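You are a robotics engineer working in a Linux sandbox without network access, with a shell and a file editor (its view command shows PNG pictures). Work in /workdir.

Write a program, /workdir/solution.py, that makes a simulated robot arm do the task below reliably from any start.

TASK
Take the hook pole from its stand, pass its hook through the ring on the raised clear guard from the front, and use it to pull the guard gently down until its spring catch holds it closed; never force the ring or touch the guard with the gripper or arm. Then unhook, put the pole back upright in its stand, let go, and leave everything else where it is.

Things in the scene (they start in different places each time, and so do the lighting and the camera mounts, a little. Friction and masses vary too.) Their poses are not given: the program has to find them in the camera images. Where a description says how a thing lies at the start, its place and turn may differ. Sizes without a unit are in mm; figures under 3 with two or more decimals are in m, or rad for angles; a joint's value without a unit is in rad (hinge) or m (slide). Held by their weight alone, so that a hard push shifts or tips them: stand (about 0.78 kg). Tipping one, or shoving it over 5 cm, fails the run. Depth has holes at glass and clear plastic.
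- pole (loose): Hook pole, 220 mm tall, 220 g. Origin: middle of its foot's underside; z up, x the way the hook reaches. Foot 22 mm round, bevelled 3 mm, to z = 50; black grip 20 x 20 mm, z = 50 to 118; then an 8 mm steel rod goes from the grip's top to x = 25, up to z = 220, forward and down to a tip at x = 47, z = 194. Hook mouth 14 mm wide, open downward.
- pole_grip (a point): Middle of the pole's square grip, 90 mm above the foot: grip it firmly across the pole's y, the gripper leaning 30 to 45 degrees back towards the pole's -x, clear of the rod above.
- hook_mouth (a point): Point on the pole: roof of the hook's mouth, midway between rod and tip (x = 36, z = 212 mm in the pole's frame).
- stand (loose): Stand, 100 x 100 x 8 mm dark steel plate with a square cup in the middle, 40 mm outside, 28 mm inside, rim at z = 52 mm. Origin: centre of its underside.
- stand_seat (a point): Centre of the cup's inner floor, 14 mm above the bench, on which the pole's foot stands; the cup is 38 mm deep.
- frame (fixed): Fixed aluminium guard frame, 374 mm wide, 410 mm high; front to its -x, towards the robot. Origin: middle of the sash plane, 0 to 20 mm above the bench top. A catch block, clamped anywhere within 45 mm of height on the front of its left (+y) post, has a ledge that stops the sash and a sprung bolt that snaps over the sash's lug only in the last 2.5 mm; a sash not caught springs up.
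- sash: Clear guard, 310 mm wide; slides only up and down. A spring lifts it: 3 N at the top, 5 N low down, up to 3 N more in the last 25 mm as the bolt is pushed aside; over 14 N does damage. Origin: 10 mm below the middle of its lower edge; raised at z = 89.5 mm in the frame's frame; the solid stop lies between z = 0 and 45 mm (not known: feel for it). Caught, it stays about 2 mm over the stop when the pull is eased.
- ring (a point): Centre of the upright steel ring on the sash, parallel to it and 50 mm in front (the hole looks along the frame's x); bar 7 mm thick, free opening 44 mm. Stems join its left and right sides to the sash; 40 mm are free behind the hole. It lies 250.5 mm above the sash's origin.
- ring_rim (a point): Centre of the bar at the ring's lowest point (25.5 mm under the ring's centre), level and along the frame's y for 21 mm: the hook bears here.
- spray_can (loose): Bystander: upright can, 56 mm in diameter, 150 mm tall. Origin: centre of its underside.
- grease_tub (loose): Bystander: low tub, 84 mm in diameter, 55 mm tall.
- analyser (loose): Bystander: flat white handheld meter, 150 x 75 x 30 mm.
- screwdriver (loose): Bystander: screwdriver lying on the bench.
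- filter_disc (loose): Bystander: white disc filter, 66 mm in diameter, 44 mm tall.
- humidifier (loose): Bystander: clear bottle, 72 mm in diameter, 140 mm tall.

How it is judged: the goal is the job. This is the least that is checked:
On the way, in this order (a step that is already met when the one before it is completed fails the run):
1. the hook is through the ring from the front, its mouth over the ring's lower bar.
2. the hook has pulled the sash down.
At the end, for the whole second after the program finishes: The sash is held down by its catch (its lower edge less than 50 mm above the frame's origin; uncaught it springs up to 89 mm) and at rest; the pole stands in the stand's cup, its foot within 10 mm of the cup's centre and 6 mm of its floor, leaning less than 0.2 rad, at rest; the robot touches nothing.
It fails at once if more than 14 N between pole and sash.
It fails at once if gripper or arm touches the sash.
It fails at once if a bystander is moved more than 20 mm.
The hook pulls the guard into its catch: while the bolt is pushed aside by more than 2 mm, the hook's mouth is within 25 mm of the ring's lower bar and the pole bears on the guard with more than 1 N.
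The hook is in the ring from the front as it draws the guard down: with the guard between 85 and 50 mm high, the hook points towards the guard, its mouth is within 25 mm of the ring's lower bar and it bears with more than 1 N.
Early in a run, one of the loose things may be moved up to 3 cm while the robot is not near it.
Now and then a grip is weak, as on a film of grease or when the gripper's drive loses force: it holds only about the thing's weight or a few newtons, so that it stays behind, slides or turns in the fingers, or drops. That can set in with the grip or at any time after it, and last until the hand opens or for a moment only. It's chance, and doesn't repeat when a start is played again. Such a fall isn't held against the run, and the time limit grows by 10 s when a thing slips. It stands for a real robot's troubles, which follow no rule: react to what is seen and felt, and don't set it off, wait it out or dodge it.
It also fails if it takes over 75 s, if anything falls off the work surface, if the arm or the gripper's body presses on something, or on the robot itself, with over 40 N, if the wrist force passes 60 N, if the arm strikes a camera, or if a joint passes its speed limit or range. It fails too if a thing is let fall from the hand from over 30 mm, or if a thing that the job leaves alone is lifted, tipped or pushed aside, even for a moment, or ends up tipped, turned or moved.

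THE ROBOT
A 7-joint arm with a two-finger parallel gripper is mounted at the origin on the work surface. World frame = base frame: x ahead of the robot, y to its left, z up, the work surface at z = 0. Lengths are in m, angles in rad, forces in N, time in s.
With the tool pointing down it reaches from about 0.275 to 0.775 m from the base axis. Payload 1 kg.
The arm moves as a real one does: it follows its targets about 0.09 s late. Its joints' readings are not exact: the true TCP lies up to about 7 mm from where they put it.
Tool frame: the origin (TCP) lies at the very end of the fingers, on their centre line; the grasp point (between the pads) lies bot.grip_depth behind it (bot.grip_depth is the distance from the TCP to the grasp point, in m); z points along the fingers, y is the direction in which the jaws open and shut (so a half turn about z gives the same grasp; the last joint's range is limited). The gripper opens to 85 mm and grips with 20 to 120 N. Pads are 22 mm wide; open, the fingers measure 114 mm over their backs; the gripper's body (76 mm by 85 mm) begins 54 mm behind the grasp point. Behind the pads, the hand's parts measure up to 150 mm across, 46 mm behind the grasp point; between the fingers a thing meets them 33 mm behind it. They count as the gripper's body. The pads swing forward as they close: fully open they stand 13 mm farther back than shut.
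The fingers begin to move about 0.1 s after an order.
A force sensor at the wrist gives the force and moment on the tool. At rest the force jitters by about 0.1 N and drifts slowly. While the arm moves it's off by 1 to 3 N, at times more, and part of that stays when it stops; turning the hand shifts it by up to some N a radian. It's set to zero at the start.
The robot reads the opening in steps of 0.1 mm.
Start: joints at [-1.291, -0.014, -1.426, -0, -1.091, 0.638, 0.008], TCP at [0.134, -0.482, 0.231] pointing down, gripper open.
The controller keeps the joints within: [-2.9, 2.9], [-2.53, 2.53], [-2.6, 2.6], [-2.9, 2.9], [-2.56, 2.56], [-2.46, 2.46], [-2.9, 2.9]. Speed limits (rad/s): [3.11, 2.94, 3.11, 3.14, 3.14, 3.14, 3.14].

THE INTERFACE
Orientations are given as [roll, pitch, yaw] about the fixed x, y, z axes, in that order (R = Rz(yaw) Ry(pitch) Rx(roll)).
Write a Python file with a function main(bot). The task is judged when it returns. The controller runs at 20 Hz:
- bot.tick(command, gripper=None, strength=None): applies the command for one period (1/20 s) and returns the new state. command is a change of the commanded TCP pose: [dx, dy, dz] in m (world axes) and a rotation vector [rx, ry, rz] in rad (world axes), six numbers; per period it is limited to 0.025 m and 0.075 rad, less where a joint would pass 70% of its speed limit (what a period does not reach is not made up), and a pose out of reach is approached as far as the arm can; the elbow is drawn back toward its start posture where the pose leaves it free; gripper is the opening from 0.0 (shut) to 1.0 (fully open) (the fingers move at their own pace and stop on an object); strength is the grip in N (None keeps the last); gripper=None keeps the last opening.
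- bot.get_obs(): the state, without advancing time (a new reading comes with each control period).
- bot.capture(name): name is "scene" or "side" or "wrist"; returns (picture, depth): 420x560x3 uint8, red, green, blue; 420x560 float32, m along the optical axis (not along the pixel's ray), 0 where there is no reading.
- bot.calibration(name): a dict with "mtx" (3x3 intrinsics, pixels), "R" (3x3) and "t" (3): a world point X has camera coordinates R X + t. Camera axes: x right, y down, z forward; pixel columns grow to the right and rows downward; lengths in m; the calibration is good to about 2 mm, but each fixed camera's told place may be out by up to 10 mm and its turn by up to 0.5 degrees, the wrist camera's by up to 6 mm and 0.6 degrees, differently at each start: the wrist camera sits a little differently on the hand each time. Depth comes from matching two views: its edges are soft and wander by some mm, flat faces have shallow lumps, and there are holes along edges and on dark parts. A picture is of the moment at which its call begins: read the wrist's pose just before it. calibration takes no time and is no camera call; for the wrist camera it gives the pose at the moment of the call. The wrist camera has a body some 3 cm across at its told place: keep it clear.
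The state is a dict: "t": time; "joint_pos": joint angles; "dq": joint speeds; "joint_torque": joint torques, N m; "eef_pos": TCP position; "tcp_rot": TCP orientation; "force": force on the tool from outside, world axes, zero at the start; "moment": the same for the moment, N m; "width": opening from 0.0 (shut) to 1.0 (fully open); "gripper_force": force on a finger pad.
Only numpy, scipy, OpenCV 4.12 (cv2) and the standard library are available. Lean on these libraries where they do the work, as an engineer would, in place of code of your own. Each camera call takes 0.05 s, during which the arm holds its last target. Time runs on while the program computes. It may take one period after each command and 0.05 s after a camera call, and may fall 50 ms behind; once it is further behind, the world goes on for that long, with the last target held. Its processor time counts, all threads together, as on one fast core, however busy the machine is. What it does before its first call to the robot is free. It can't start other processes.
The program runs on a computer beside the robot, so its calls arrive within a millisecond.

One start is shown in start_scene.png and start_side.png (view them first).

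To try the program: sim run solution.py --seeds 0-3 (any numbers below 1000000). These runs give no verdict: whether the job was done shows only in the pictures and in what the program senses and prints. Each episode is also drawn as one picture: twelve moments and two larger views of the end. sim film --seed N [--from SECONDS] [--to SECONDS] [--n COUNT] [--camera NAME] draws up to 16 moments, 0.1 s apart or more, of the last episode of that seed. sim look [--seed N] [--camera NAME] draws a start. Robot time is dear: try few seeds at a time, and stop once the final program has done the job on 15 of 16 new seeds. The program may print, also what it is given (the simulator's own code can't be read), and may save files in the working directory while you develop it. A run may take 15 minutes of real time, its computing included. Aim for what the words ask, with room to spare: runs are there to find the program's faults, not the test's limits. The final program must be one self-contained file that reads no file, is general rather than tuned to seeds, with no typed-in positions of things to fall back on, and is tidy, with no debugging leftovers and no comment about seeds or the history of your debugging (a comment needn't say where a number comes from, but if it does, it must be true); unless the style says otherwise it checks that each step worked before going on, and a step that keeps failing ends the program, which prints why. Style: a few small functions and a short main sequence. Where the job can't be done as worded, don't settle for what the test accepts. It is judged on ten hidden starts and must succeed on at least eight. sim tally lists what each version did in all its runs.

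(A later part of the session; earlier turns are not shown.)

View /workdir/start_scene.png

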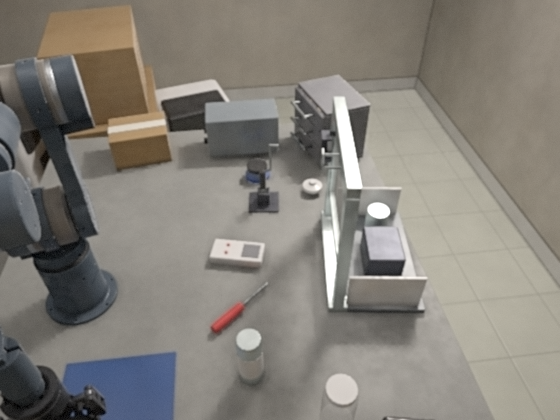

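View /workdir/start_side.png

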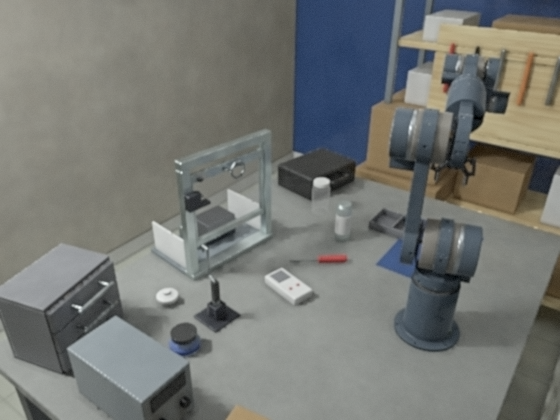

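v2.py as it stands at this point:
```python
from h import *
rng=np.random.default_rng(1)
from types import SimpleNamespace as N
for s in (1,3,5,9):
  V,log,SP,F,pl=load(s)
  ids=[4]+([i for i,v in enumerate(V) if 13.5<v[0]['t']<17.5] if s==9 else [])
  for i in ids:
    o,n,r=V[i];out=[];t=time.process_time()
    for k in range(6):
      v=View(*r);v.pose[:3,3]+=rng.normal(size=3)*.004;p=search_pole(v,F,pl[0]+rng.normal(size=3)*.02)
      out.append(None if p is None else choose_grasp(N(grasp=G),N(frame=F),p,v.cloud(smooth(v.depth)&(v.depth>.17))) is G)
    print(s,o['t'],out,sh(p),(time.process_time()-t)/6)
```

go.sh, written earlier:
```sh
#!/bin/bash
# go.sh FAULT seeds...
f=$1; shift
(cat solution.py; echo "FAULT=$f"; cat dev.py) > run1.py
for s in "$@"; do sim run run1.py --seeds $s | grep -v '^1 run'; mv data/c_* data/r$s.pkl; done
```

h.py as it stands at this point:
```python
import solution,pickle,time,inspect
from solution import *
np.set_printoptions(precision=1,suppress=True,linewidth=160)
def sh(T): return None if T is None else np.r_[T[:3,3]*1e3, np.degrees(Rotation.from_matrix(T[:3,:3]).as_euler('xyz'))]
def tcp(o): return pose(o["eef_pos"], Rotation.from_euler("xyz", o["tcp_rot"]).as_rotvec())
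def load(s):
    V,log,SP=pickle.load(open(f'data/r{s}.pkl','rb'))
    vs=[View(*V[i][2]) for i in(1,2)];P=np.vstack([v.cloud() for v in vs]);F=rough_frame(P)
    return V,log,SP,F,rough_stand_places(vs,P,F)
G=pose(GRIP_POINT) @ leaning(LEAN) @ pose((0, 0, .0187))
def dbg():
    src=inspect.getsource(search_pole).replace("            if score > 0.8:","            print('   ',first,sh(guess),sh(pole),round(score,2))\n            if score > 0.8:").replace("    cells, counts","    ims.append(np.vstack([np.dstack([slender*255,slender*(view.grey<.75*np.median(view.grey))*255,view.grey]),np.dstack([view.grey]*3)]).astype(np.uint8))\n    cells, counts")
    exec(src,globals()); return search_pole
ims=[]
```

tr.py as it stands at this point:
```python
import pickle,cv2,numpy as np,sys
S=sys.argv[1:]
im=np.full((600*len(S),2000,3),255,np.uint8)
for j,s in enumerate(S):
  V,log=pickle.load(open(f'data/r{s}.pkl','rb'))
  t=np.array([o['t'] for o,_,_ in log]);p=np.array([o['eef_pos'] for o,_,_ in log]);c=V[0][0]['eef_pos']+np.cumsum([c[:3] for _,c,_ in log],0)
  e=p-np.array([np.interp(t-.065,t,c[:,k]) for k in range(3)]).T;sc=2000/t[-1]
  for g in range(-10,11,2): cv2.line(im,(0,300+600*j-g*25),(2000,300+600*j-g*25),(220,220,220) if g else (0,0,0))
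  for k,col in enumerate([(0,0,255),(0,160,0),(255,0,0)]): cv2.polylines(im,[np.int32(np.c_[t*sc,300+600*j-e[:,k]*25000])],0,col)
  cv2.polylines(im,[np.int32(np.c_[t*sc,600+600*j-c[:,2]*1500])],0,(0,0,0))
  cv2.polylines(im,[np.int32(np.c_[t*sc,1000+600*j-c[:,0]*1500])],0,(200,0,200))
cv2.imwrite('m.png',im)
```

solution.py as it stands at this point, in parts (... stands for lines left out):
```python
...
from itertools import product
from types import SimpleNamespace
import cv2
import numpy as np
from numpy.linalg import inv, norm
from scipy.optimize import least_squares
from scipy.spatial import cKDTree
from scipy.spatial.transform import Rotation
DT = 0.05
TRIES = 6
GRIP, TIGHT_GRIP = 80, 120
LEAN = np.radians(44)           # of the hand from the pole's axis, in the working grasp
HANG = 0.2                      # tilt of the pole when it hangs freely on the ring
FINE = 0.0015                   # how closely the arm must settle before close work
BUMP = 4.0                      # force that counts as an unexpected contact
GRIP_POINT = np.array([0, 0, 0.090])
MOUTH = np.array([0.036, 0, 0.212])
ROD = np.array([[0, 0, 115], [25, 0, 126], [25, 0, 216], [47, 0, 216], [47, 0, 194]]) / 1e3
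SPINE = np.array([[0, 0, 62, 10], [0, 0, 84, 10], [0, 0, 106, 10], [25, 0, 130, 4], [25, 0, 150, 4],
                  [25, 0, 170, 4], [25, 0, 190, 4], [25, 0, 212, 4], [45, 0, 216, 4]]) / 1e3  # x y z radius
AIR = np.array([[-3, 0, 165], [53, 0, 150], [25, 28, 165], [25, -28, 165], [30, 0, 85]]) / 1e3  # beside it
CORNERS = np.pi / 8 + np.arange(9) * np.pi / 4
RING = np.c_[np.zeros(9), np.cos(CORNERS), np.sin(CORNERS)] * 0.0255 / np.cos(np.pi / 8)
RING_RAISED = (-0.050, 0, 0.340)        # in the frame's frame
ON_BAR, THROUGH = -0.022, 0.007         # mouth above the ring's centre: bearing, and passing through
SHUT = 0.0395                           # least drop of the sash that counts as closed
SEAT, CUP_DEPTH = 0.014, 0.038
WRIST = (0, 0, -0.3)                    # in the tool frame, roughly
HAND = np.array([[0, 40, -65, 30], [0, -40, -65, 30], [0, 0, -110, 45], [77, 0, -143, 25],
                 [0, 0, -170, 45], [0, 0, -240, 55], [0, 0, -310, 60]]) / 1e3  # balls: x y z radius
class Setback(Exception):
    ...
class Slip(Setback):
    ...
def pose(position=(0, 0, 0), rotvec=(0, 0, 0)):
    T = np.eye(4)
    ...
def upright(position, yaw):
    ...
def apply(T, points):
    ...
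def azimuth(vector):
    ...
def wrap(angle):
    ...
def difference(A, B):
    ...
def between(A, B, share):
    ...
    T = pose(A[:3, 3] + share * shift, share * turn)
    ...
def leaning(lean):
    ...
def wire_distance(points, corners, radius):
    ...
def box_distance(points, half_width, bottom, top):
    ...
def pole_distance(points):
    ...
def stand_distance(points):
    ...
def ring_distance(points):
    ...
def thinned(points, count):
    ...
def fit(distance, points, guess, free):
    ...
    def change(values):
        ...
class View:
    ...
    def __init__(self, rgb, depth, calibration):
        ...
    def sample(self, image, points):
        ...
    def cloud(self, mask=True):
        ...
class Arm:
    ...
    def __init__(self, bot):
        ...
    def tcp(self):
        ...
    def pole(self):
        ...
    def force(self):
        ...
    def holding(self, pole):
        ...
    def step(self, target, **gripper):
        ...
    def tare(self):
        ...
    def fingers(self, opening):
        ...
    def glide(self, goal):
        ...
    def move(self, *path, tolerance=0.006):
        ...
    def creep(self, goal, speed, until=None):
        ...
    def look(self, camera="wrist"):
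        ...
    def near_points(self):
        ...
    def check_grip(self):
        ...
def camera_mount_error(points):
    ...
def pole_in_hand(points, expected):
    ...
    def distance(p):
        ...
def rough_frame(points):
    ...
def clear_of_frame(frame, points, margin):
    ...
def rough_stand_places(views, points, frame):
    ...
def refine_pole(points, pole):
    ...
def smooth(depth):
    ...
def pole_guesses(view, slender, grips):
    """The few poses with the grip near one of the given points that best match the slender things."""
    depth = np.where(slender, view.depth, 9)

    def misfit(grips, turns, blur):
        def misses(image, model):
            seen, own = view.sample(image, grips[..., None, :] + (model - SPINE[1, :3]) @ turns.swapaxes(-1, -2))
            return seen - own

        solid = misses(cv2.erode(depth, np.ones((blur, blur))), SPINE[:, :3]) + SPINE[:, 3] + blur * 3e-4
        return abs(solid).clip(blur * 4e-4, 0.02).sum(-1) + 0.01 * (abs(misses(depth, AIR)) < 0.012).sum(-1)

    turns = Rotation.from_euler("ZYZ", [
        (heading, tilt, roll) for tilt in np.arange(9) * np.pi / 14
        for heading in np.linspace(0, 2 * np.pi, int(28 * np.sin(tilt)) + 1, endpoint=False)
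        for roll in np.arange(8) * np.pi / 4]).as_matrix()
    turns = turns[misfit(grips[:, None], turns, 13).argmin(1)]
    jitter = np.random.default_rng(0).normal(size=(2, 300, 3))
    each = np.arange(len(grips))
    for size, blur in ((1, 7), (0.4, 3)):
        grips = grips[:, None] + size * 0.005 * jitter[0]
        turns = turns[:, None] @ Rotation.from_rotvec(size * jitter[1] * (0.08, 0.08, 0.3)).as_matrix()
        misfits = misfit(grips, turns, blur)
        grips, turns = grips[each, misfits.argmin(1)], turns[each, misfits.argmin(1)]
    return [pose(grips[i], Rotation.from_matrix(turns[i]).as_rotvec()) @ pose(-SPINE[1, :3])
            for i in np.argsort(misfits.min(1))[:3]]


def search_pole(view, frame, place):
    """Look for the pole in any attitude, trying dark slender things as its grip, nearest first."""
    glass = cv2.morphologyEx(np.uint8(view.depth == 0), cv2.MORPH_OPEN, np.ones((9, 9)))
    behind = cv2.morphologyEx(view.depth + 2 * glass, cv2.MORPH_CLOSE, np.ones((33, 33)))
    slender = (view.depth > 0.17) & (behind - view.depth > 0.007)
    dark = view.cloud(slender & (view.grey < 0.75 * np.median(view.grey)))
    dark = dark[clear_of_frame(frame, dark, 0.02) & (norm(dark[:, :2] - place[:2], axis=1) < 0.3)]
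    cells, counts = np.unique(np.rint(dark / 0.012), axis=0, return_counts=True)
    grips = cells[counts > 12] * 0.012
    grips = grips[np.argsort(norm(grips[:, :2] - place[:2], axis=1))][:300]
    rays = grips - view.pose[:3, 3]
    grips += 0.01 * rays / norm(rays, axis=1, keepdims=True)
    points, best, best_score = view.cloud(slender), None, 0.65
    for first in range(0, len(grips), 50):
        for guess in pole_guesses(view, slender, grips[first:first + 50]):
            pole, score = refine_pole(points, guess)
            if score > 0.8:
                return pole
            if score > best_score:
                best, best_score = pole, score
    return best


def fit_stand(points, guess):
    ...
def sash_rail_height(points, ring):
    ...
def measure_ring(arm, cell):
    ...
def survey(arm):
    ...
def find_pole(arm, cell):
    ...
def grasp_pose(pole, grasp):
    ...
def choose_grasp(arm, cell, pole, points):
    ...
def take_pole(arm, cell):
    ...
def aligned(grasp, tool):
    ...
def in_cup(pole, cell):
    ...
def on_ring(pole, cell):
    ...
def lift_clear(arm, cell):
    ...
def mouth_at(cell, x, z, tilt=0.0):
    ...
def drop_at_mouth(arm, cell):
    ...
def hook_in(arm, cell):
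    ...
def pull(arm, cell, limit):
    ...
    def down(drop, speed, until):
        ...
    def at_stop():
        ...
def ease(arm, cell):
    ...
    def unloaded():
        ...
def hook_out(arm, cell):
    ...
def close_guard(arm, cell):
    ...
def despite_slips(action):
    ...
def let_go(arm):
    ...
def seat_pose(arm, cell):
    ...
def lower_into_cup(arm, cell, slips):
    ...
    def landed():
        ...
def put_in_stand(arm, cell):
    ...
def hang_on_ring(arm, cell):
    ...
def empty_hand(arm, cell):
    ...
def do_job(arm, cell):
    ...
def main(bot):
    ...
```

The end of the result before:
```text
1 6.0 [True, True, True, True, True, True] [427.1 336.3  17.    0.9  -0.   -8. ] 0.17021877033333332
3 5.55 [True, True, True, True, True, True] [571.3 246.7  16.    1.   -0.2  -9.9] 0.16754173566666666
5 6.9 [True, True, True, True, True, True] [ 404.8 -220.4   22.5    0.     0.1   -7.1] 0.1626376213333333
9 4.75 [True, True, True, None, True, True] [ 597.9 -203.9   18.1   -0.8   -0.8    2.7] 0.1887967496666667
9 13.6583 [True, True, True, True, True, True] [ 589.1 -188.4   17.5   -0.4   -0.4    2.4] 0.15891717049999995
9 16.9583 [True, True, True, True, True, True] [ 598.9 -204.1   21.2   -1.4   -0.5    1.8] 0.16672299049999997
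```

```bash
cd /workdir; cat > v2.py <<'E'
from h import *
import io,contextlib
rng=np.random.default_rng(1);sp=dbg()
C=[]
for s in (1,3,5,9):
  V,log,SP,F,pl=load(s);C.append((s,V[4][2],F,pl[0]))
for s in (0,6,9,2):
  V,log,F,S=pickle.load(open(f'data/w{s}.pkl','rb'));C.append((s,V[5][2],F,S[:3,3]))
for s,r,F,pl in C:
    n=[]
    for k in range(15):
      v=View(*r);v.pose[:3,3]+=rng.normal(size=3)*.004;b=io.StringIO()
      with contextlib.redirect_stdout(b): p=sp(v,F,pl+rng.normal(size=3)*.015)
      n.append(b.getvalue().count('\n'))
      if p is None or p[2,2]<.99: print(b.getvalue())
    print(s,n)
E
OMP_NUM_THREADS=1 python3 v2.py
```

```text
1 [1, 1, 1, 1, 1, 1, 1, 1, 1, 1, 1, 1, 1, 1, 1]
3 [1, 1, 1, 1, 1, 1, 1, 1, 1, 1, 1, 1, 1, 1, 1]
5 [1, 1, 1, 1, 1, 1, 1, 1, 1, 1, 1, 1, 1, 1, 1]
    0 [ 730.4 -419.3  116.6   98.2  -29.6  -30.8] [ 701.3 -421.5  101.5   89.   -13.8  -10.4] 0.29
    0 [ 693.1 -411.4  105.3  -89.2   -5.4 -177.2] [ 701.3 -422.   101.5  -88.9   10.3  169.5] 0.29
    0 [ 686.3 -403.1  102.5  -88.    -3.3 -175.5] [ 701.3 -422.5  101.7  -89.1   11.6  169.4] 0.29

    0 [ 697.4 -407.1  110.8  -87.4    2.  -179. ] [ 701.5 -424.7  109.9  -89.1   14.1  169.6] 0.29
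    0 [ 685.7 -406.4  106.9  -85.7    8.6 -176.2] [ 701.2 -427.1  110.   -89.1   11.6  169.4] 0.29
    0 [ 713.5 -407.6  114.7   93.2  -27.2  -21.4] [ 701.9 -426.1  110.7   89.5  -11.4  -11.1] 0.29

9 [3, 1, 1, 1, 1, 1, 2, 3, 1, 1, 1, 3, 1, 1, 1]
0 [1, 1, 1, 1, 1, 1, 1, 1, 1, 1, 1, 1, 1, 1, 1]
6 [1, 1, 1, 1, 1, 1, 1, 1, 1, 1, 1, 1, 1, 1, 1]
    0 [ 711.7 -408.4  101.7   92.7  -26.8  -18.1] [ 702.5 -413.5   97.6   88.5  -13.1  -11.2] 0.3
    0 [ 641.5 -100.6  307.1  -80.6  -20.8   -6.7] [ 654.8 -100.7  318.1  -41.1  -81.6  -41.7] 0.2
    0 [ 660.6 -390.4   97.   -86.6    1.  -163.8] [ 701.4 -413.4   97.5  -88.4   14.   169.6] 0.3

9 [1, 1, 2, 1, 1, 1, 1, 1, 3, 1, 1, 1, 1, 1, 1]
2 [1, 1, 1, 1, 1, 1, 1, 1, 1, 1, 1, 1, 1, 1, 1]
```

```bash
cd /workdir; cat > ed0.py <<'E'
s=open('solution.py').read()
def rep(a,b):
    global s
    assert s.count(a)==1,a
    s=s.replace(a,b)
def cut(a,b,new):
    global s
    i=s.index(a);j=s.index(b,i);s=s[:i]+new+s[j:]
import atexit; atexit.register(lambda:open('solution.py','w').write(s))
E
cat ed0.py - > ed.py <<'E'
cut("    dark = dark[clear","            pole, score = refine_pole(points, guess)",'''    cells, counts = np.unique(np.rint(dark[clear_of_frame(frame, dark, 0.02)] / 0.012), axis=0, return_counts=True)
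    grips = cells[counts > 12] * 0.012
    rays = grips - view.pose[:3, 3]
    grips += 0.01 * rays / norm(rays, axis=1, keepdims=True)
    zones = np.digitize(norm(grips[:, :2] - place[:2], axis=1), (0.07, 0.14, 0.22, 0.30))
    points, best, best_score = view.cloud(slender), None, 0.65
    for zone in np.unique(zones[zones < 4]):
        for guess in pole_guesses(view, slender, thinned(grips[zones == zone], 80)):
''')
rep("misfits.min(1))[:3]","misfits.min(1))[:4]")
E
python3 ed.py; sed -i "s/print('   ',first,/print('   ',zone,/; s/replace(\"    cells, counts\"/replace(\"    cells, counts\"/" h.py; OMP_NUM_THREADS=1 python3 v2.py; ./go.sh None 5 3
```

```text
1 [1, 1, 1, 1, 1, 1, 1, 1, 1, 1, 1, 1, 1, 1, 1]
3 [1, 1, 1, 1, 1, 1, 1, 1, 1, 1, 1, 1, 1, 1, 1]
5 [1, 1, 1, 1, 1, 1, 1, 1, 1, 1, 1, 1, 1, 1, 1]
9 [1, 1, 1, 1, 1, 1, 1, 1, 1, 1, 1, 1, 1, 1, 1]
0 [1, 1, 1, 1, 1, 1, 1, 1, 1, 1, 1, 1, 1, 1, 1]
6 [1, 1, 1, 1, 1, 1, 1, 1, 1, 1, 1, 1, 1, 1, 1]
9 [1, 1, 1, 1, 1, 1, 1, 1, 1, 1, 1, 1, 1, 1, 1]
2 [1, 1, 1, 1, 1, 1, 1, 1, 1, 1, 1, 1, 1, 1, 1]
seed 5: stopped at 39.87 s: the program stopped with an error, or used up its computing time (39.87 s, 0.22 s of it while the program computed)
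  peaks (forces smoothed over 0.04 s; joint_speed as a share of its limit): {'wrist_N': 10.3, 'joint_speed': 0.71}
  printed:
    Traceback (most recent call last):
      File "/workdir/run1.py", line 823, in main
        pickle.dump((p.views,p.log,SP),open('/workdir/data/c_%d.pkl'%(time.time()*1000),'wb'))
        ~~~~~~~~~~~^^^^^^^^^^^^^^^^^^^^^^^^^^^^^^^^^^^^^^^^^^^^^^^^^^^^^^^^^^^^^^^^^^^^^^^^^^^
    OSError: [Errno 27] File too large
    done: the sash is caught 65 mm down and the pole is in its stand
    measure_ring:1.1-3.6 find_pole:3.6-5.5 take_pole:3.6-9.6 hook_in:9.6-16.0 pull:16.0-25.1 ease:25.1-25.8 hook_out:25.8-29.8 lower_into_cup:32.9-37.7 let_go:37.7-39.8 put_in_stand:29.8-39.8
    peak [('pull', 9.3), ('ease', 12.9), ('lower_into_cup', 4.2)] q [1.43 1.45 2.54 0.71 1.81 0.82 1.11]
seed 5 drawn, picture: /workdir/pics/film_24_5.png
seed 3: stopped at 36.43 s: the program stopped with an error, or used up its computing time (36.43 s, 0.17 s of it while the program computed)
  peaks (forces smoothed over 0.04 s; joint_speed as a share of its limit): {'wrist_N': 7.93, 'joint_speed': 0.67}
  printed:
    Traceback (most recent call last):
      File "/workdir/run1.py", line 823, in main
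        pickle.dump((p.views,p.log,SP),open('/workdir/data/c_%d.pkl'%(time.time()*1000),'wb'))
        ~~~~~~~~~~~^^^^^^^^^^^^^^^^^^^^^^^^^^^^^^^^^^^^^^^^^^^^^^^^^^^^^^^^^^^^^^^^^^^^^^^^^^^
    OSError: [Errno 27] File too large
    done: the sash is caught 57 mm down and the pole is in its stand
    measure_ring:1.1-3.2 find_pole:3.2-4.9 take_pole:3.2-9.0 hook_in:9.0-16.1 pull:16.1-23.8 ease:23.8-24.5 hook_out:24.5-28.4 lower_into_cup:29.9-34.6 let_go:34.6-36.4 put_in_stand:28.4-36.4
    peak [('pull', 9.1), ('ease', 10.8), ('lower_into_cup', 4.6)] q [1.29 0.86 2.29 0.86 1.24 0.82 1.46]
seed 3 drawn, picture: /workdir/pics/film_25_3.png
```

```bash
cd /workdir; python3 - <<'E'
s=open('dev.py').read()
s=s.replace("pickle.dump((p.views,p.log,SP),open('/workdir/data/c_%d.pkl'%(time.time()*1000),'wb'))","""with open('/workdir/data/c_%d.pkl'%(time.time()*1000),'wb') as f:
            pickle.dump(([(o,n,(cv2.imencode('.jpg',a)[1],np.uint16(np.minimum(z,6)*1e4),c)) for o,n,(a,z,c) in p.views[:110]],p.log,SP),f)""")
open('dev.py','w').write(s)
s=open('h.py').read()
s=s.replace("    vs=[View","    if V[0][2][1].dtype==np.uint16: V=[(o,n,(cv2.imdecode(a,1),z.astype(np.float32)/1e4,c)) for o,n,(a,z,c) in V]\n    vs=[View")
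open('h.py','w').write(s)
E
./go.sh None 5; cat > v3.py <<'E'
from h import *
import sys
V,log,SP,F,pl=load(sys.argv[1]);_,a,b,z=[x for x in SP if x[0]==sys.argv[2]][0]
c0=np.zeros(3);p0=None
for o,c,k in log:
    if a-float(sys.argv[3])<o['t']<b+float(sys.argv[4]):
        if p0 is None:p0=o['eef_pos']
        else:c0+=c[:3]
        print(round(o['t'],2),c0*1e3,(o['eef_pos']-p0)*1e3,o['force']-z,(o['dq']*1e3).round())
E
python3 v3.py 5 ease 0.8 0.5; python3 tr.py 2>/dev/null; sed -i 's/V,log=pickle/V,log,_=pickle/' tr.py; python3 tr.py 5
```

View /workdir/m.png

```text
seed 5: ran (27.93 s, 3.08 s of it while the program computed)
  peaks (forces smoothed over 0.04 s; joint_speed as a share of its limit): {'wrist_N': 3.02, 'joint_speed': 0.55}
  printed:
    18.1 s: the pole moved 5 mm in the fingers
    22.7 s: the pole is not in sight
    23.5 s: the pole is not in sight
    24.3 s: the pole is not in sight
    25.1 s: the pole is not in sight
    25.9 s: the pole is not in sight
    giving up: too many setbacks
    measure_ring:1.1-3.6 find_pole:3.6-5.5 take_pole:3.6-9.7 hook_in:9.7-16.1 pull:16.1-18.1 ease:18.1-18.8 let_go:19.9-21.6 hang_on_ring:18.1-21.6 find_pole:21.6-22.7 take_pole:21.6-22.7 find_pole:22.7-23.5 take_pole:22.7-23.5 find_pole:23.5-24.3 take_pole:23.5-24.3 find_pole:24.3-25.1 take_pole:24.3-25.1 find_pole:25.1-25.9 take_pole:25.1-25.9
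    peak [('pull', 3.9), ('ease', 3.5)] q [1.4  1.29 2.54 0.7  1.55 0.82 1.08]
seed 5 drawn, picture: /workdir/pics/film_26_5.png
17.3 [0. 0. 0.] [0. 0. 0.] [ 0.4 -0.3  0.8] [  5.  18. -46. -23.  31. -25.  31.]
17.35 [ 0.   0.  -1.2] [-0.   0.  -1.3] [ 0.1 -0.1  0.2] [  4.  18. -42. -23.  32. -24.  31.]
17.45 [ 0.   0.  -2.5] [-0.2  0.1 -3.7] [-0.1 -0.1 -0.4] [  2.  10. -23. -11.  15.  -8.  19.]
17.5 [ 0.   0.  -3.7] [-0.   0.2 -4.1] [ 0.1 -0.3  1.4] [  2.  10. -21. -23.  37. -33.  26.]
17.55 [ 0.  0. -5.] [ 0.5  0.3 -4.3] [ 0.3 -0.7  2.6] [  2.  12. -26. -26.  38. -32.  26.]
17.6 [ 0.   0.  -6.1] [ 1.   0.5 -4.7] [ 0.7 -0.3  2.9] [  2.  13. -32. -24.  38. -28.  28.]
17.65 [ 0.   0.  -7.1] [ 1.1  0.5 -5.7] [ 0.1 -0.2  2.6] [  3.  16. -38. -20.  26. -15.  28.]
17.7 [ 0.   0.  -8.2] [ 0.9  0.4 -7.1] [ 0.4 -0.3  2.1] [  4.  17. -40. -18.  21. -12.  28.]
17.75 [ 0.   0.  -9.3] [ 0.8  0.4 -8.4] [1.7 0.2 1.8] [  3.  17. -39. -21.  26. -19.  27.]
17.8 [  0.    0.  -10.4] [ 0.6  0.4 -9.8] [1.3 0.1 2.8] [  2.  19. -39. -20.  27. -17.  28.]
17.85 [  0.    0.  -11.5] [  0.5   0.4 -11. ] [ 1.  -0.5  2.7] [  2.  18. -37. -21.  26. -17.  29.]
17.9 [  0.    0.  -12.6] [  0.4   0.4 -12.3] [ 1.6 -0.4  2.6] [  3.  19. -35. -21.  26. -19.  28.]
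17.95 [  0.    0.  -13.6] [  0.3   0.3 -13.5] [ 1.9 -0.1  3. ] [  3.  18. -35. -22.  28. -17.  33.]
18.05 [  0.    0.  -13.6] [  0.    0.2 -15.6] [1.9 0.7 3.3] [  1.   9. -18.  -5.   7.   0.   6.]
18.1 [  0.    0.  -12.8] [ -0.2   0.2 -16.1] [1.4 0.3 2.5] [-0. -1. -2. -0. -0.  1. -0.]
18.15 [  0.    0.  -11.9] [ -0.1   0.2 -16.1] [ 1.3 -0.   3. ] [ 0.  1. -1. -1.  0.  2.  0.]
18.2 [  0.   0. -11.] [ -0.1   0.2 -16.1] [ 1.3 -0.   3.2] [-0. -1. -1. -0. -1.  0.  0.]
18.25 [  0.    0.  -10.1] [ -0.1   0.2 -16.1] [ 1.3 -0.4  2.8] [ -0.  -1.   0.   0.  -1.   1. -26.]
18.3 [ 0.   0.  -9.2] [ -0.3   0.1 -16.2] [ 1.2 -0.2  3.1] [  0.   1.  -1.   0.  -0.  34. -35.]
18.35 [ 0.   0.  -8.3] [ -0.7  -0.2 -16.6] [1.2 0.6 2.9] [ -0.  -1.  11.   0.  -0.  51. -32.]
18.4 [ 0.   0.  -7.4] [ -0.9  -0.3 -16.3] [ 1.  -0.3  2.6] [  0.  -4.  28.  27.   0.  43. -19.]
18.45 [ 0.   0.  -6.5] [ -0.8   0.  -15.2] [ 1.2 -1.1  2.3] [ -0. -21.  44.  39. -19.  36. -25.]
18.55 [ 0.   0.  -5.6] [ -0.3   0.6 -11.8] [ 1.4 -0.6  1.7] [ -1. -32.  34.  17. -13.  14. -22.]
18.6 [ 0.   0.  -4.7] [ -0.1   0.7 -10.1] [ 1.4 -0.5  2.4] [  0. -31.  31.  20. -14.  25. -32.]
18.65 [ 0.   0.  -3.8] [-0.   0.9 -8.7] [ 0.5 -1.   2.2] [ -0. -30.  29.  24. -18.  30. -21.]
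18.7 [ 0.   0.  -2.9] [-0.   1.  -7.4] [ 1.3 -0.3  2.2] [ -0. -28.  30.  23. -16.  28. -22.]
18.75 [ 0.  0. -2.] [-0.1  1.1 -6.3] [ 0.7 -0.3 -0. ] [  0. -23.  22.  27. -23.  36. -51.]
18.8 [ 1.5 -0.1 -2.2] [-0.4  1.  -5.7] [-0.2 -0.4 -0.6] [ -1. -21.   0.   0.   0.   4.  -1.]
18.85 [ 2.9 -0.3 -2.3] [-0.3  1.  -5. ] [ 0.1  1.  -0.6] [  1. -23.  -4. -44.   1.  -5. 152.]
18.9 [ 4.4 -0.4 -2.5] [ 1.  -0.1 -3.5] [-1.1  0.1 -0.4] [   7.  -29.  -67. -212.   87. -137.  192.]
18.95 [ 5.9 -0.5 -2.7] [ 3.9 -1.1 -1.7] [ 0.9  0.6 -0. ] [  29.  -29. -136. -269.  136. -175.  215.]
19.0 [ 7.4 -0.7 -2.8] [ 5.8 -1.7 -1.6] [ 0.4  0.4 -0.4] [  46.  -27. -173. -253.  123. -144.  229.]
19.05 [ 8.8 -0.8 -3. ] [ 6.8 -1.9 -3. ] [-0.3  0.1 -0.7] [  55.  -21. -184. -246.  114. -134.  241.]
19.1 [10.3 -0.9 -3.2] [ 7.6 -2.  -4.5] [-0.1 -0.2 -1.2] [  59.  -17. -175. -257.  117. -136.  252.]
19.15 [11.8 -1.1 -3.3] [ 8.8 -1.9 -5.5] [-0.5  0.1 -0.9] [  59.  -16. -163. -271.  125. -137.  264.]
```

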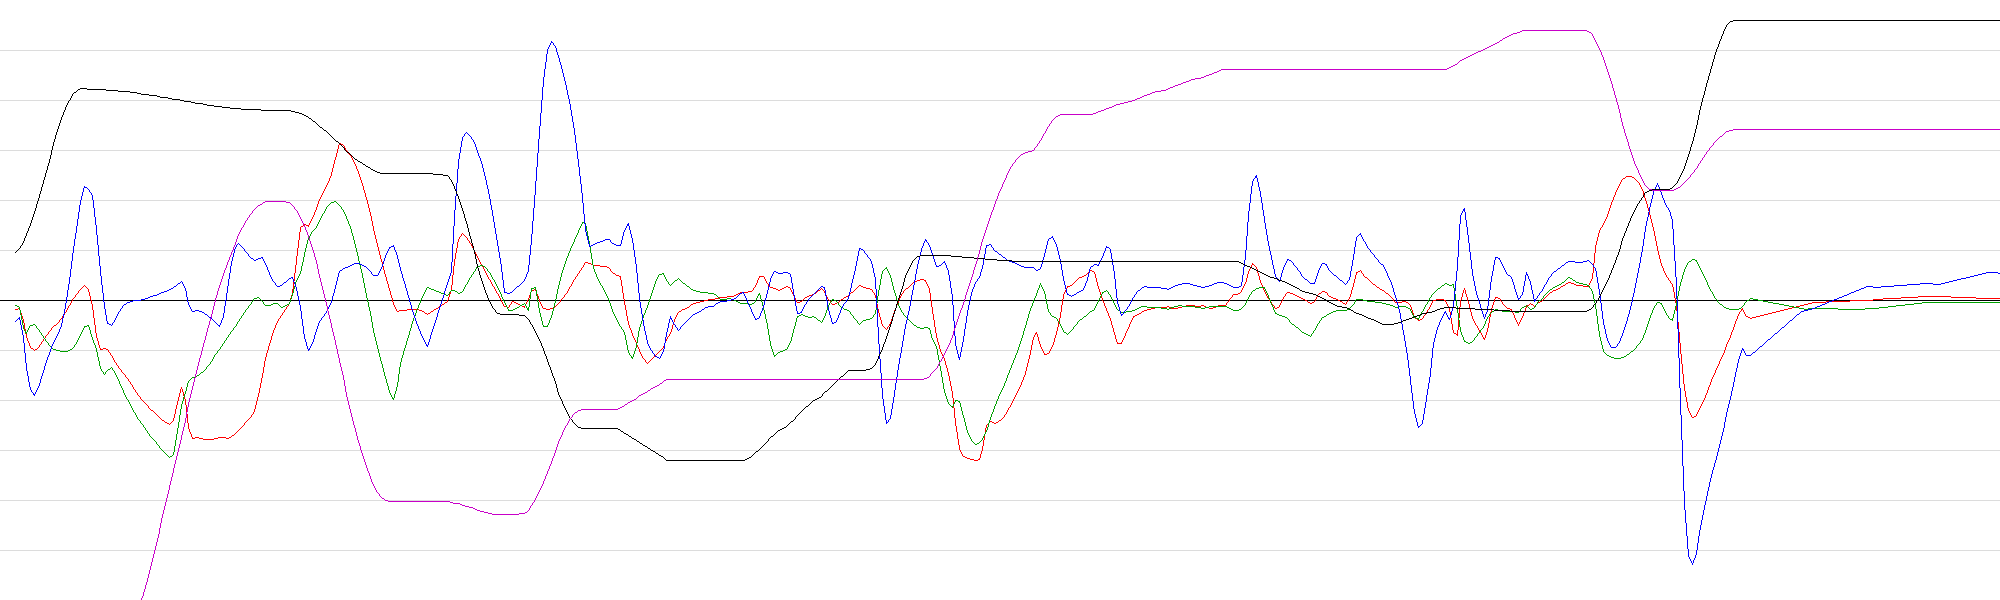

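View /workdir/pics/film_26_5.png

```bash
cd /workdir; cp data/r5.pkl data/rhang.pkl; cat > v2.py <<'E'
from h import *
import h
sp=dbg();V,log,SP,F,pl=load('hang')
v=View(*V[0][2]);e=camera_mount_error(apply(inv(tcp(V[0][0])),v.cloud(v.depth<.19)))
H=inv(G)
for o,n,r in V:
    v=View(*r);v.pose[:3,3]-=tcp(o)[:3,:3]@e
    if 15<o['t']<20:
        H=pole_in_hand(apply(inv(tcp(o)),v.cloud(v.depth<.19)),H);P=tcp(o)@H;print(o['t'],sh(G@H),sh(P),o['gripper_force'],o['width'])
    if 21<o['t']<24:
        print(o['t'],sh(refine_pole(v.cloud(),P)[0]),refine_pole(v.cloud(),P)[1],sh(sp(v,F,P[:3,3])))
cv2.imwrite('m.png',np.hstack(h.ims))
E
OMP_NUM_THREADS=1 python3 v2.py
```

View /workdir/m.png

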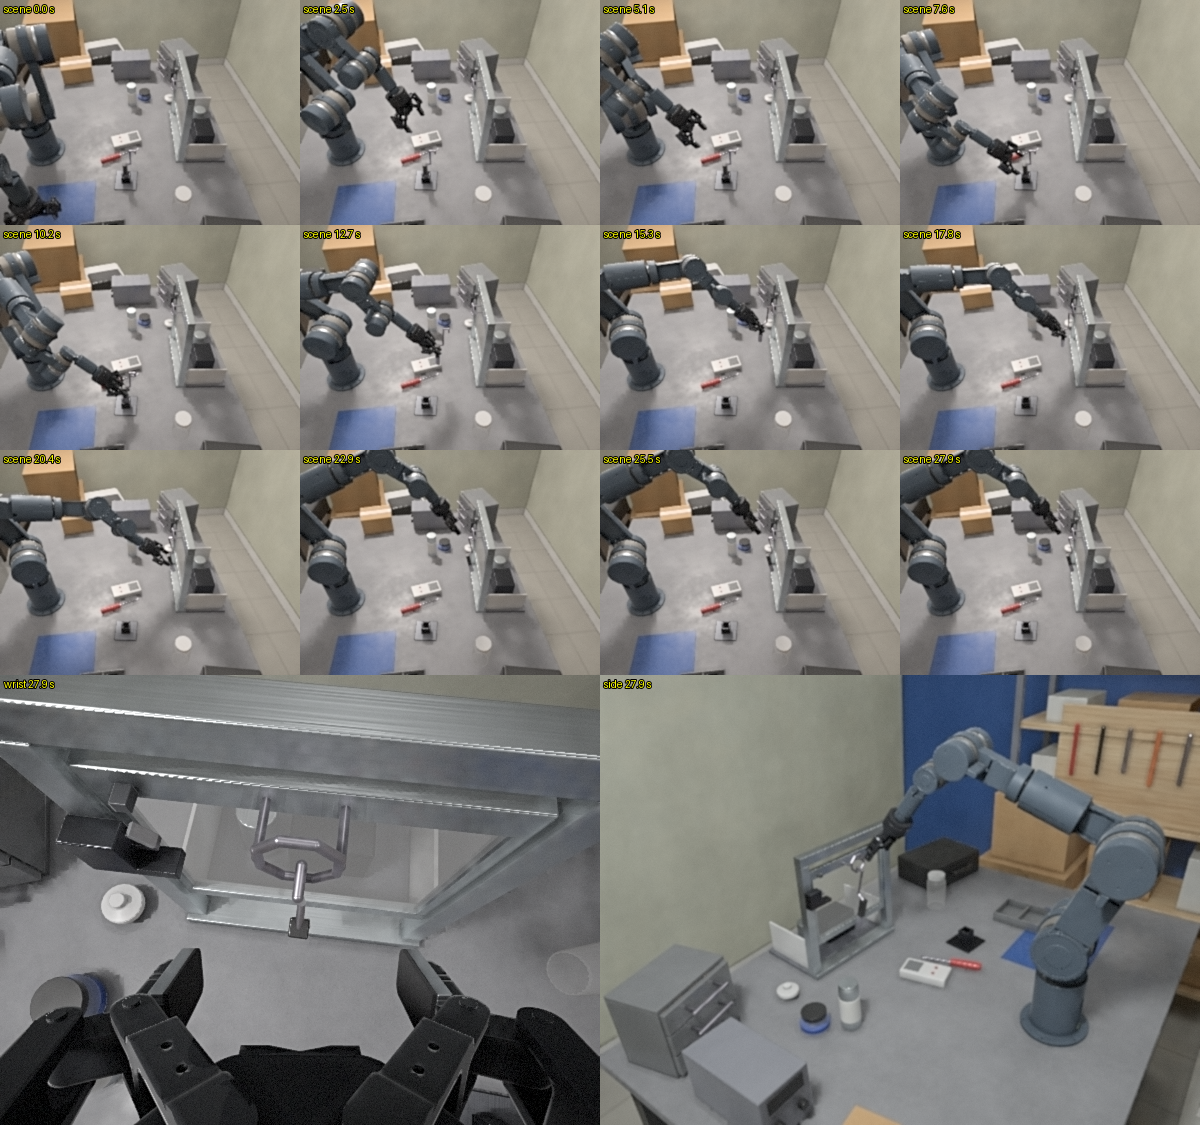

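```text
15.45 [ 0.5 -0.   0.4 -0.  -0.2  0. ] [599.1  50.3 150.3   0.    0.1  -5.2] 38.89963209629059 0.22763466042154565
15.9 [ 0.7 -0.   0.6 -0.  -0.2  0. ] [606.9  49.5 150.5   0.    0.1  -5.2] 38.899707198143005 0.22763466042154565
16.45 [ 0.7 -0.   0.4 -0.  -0.2  0. ] [607.5  50.2 143.6   0.2   0.1  -5.3] 38.89750778675079 0.22763466042154565
16.9 [ 0.5 -0.   0.3 -0.  -0.2  0. ] [607.3  48.5 132.3   0.    0.2  -5.3] 38.90552222728729 0.22763466042154565
17.35 [ 1.1 -0.   0.5 -0.  -0.4  0. ] [607.9  49.3 122.5  -0.   -0.1  -5.2] 38.90572786331177 0.22763466042154565
17.95 [ 5.2 -0.   1.3 -0.  -2.7  0. ] [612.4  49.3 111.1   0.   -2.4  -5.2] 38.79670858383179 0.22763466042154565
18.45 [ 4.8 -0.   1.2 -0.  -2.5  0. ] [610.5  48.7 109.3  -0.2  -1.9  -5.1] 38.70286703109741 0.22763466042154565
19.15 [ 4.9 -0.   1.3 -0.  -2.5  0. ] [624.5  46.7 118.8   0.   -5.2  -5.4] 38.474299907684326 0.22763466042154565
19.6 [ 4.9 -0.   1.2 -0.  -2.5  0. ] [642.5  46.1 117.9   0.   -9.5  -5.3] 38.4931755065918 0.22763466042154565
    0 [ 637.1  -38.9  355.9 -111.9   28.9  -14.9] [ 650.3  -22.2  387.3 -122.4   -4.5    5.2] 0.2
    0 [616.5 -11.2 342.8  99.7  -8.3 152.3] [616.1  -3.4 339.   99.4 -11.4 150.1] 0.14
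    0 [632.8 -38.  324.8 -84.7 -21.4 -10.6] [ 634.6  -48.2  368.6 -125.7  -64.3   23.7] 0.27
    0 [643.9  68.  142.9  12.3  -5.4 -11.3] [636.9  62.1 163.4   8.7  -2.2 -25.5] 0.19
    1 [648.6 175.2 187.    3.9 -23.5 160.3] [667.6 207.8 189.3   7.2 -22.2  85. ] 0.26
    1 [ 651.6   76.5  244.7   42.   -69.3 -144. ] [ 675.7   61.5  283.5   56.2  -85.3 -145.9] 0.25
    1 [656.6  81.8 232.5  60.6 -23.5 175.9] [661.1  78.6 253.1  64.1 -30.  179.3] 0.1
    1 [671.9 259.1 275.5 -94.5  58.6 173.2] [ 677.9  251.4  291.4 -104.5    7.5  177.1] 0.31
    2 [690.9 295.5 322.9 163.8  78.   61.7] [684.4 288.  312.2 143.6  86.7  49.1] 0.21
    2 [ 663.8  315.   325.9 -114.3   62.8  164.8] [684.5 296.1 311.7 178.3  87.8  84.1] 0.24
    2 [703.2 306.9 333.5 112.   44.8  -1.3] [683.8 288.1 312.1 152.9  87.   58.8] 0.21
    2 [ 658.2  312.7  328.6 -109.9   42.8  178. ] [ 683.2  291.   311.3 -178.2   87.9   88.1] 0.22
22.7 [648.5  74.3 119.    0.8 -17.5  69.5] 0.36075949367088606 None
    0 [ 637.5  -39.1  355.4 -111.3   25.9  -14.3] [ 652.1  -22.8  388.3 -120.8    5.5    1.5] 0.15
    0 [618.3 -11.6 341.4  99.6 -10.6 153. ] [613.4   1.4 346.4 104.4 -20.8 146. ] 0.1
    0 [601.  -11.1 184.1  60.3  19.8 138.6] [606.9   0.2 192.2  59.6  16.4 138.6] 0.21
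    0 [636.5 -38.1 321.3 -83.9 -17.7  -7.6] [641.7 -47.4 354.7 -92.9 -17.1  -3.9] 0.22
    1 [651.  144.7 196.   20.6  11.3 101.4] [673.7 131.4 218.3   4.3  31.1  95.9] 0.12
    1 [664.2 153.1 190.6 -22.9  -7.4 -23.7] [672.6 127.9 230.  -39.1  -3.6  -7.9] 0.0
    1 [ 655.    76.5  243.5   42.7  -68.3 -143. ] [ 674.3   64.   284.2   65.8  -84.5 -156.2] 0.32
    1 [660.3 112.5 215.9  -6.7 -49.2 -99.7] [715.   78.8 215.  -36.5 -48.8 -21. ] 0.25
    2 [684.4 297.  320.6 153.1  80.   54.2] [683.  287.8 312.  126.3  85.6  32.5] 0.22
    2 [688.9 309.4 336.2 112.7  34.5   2. ] [684.8 295.9 311.7 123.1  86.   28.7] 0.32
    2 [662.2 316.5 284.7  16.3 -76.   82.6] [677.6 299.8 282.2  38.3 -66.2  49.5] 0.34
    2 [663.8 273.9 255.4 -10.4  39.7 -91.1] [ 658.1  271.1  217.8  -16.7   26.7 -103.1] 0.3
23.5167 [643.2  72.4 118.    1.9 -16.1  68.7] 0.3395061728395062 None
```

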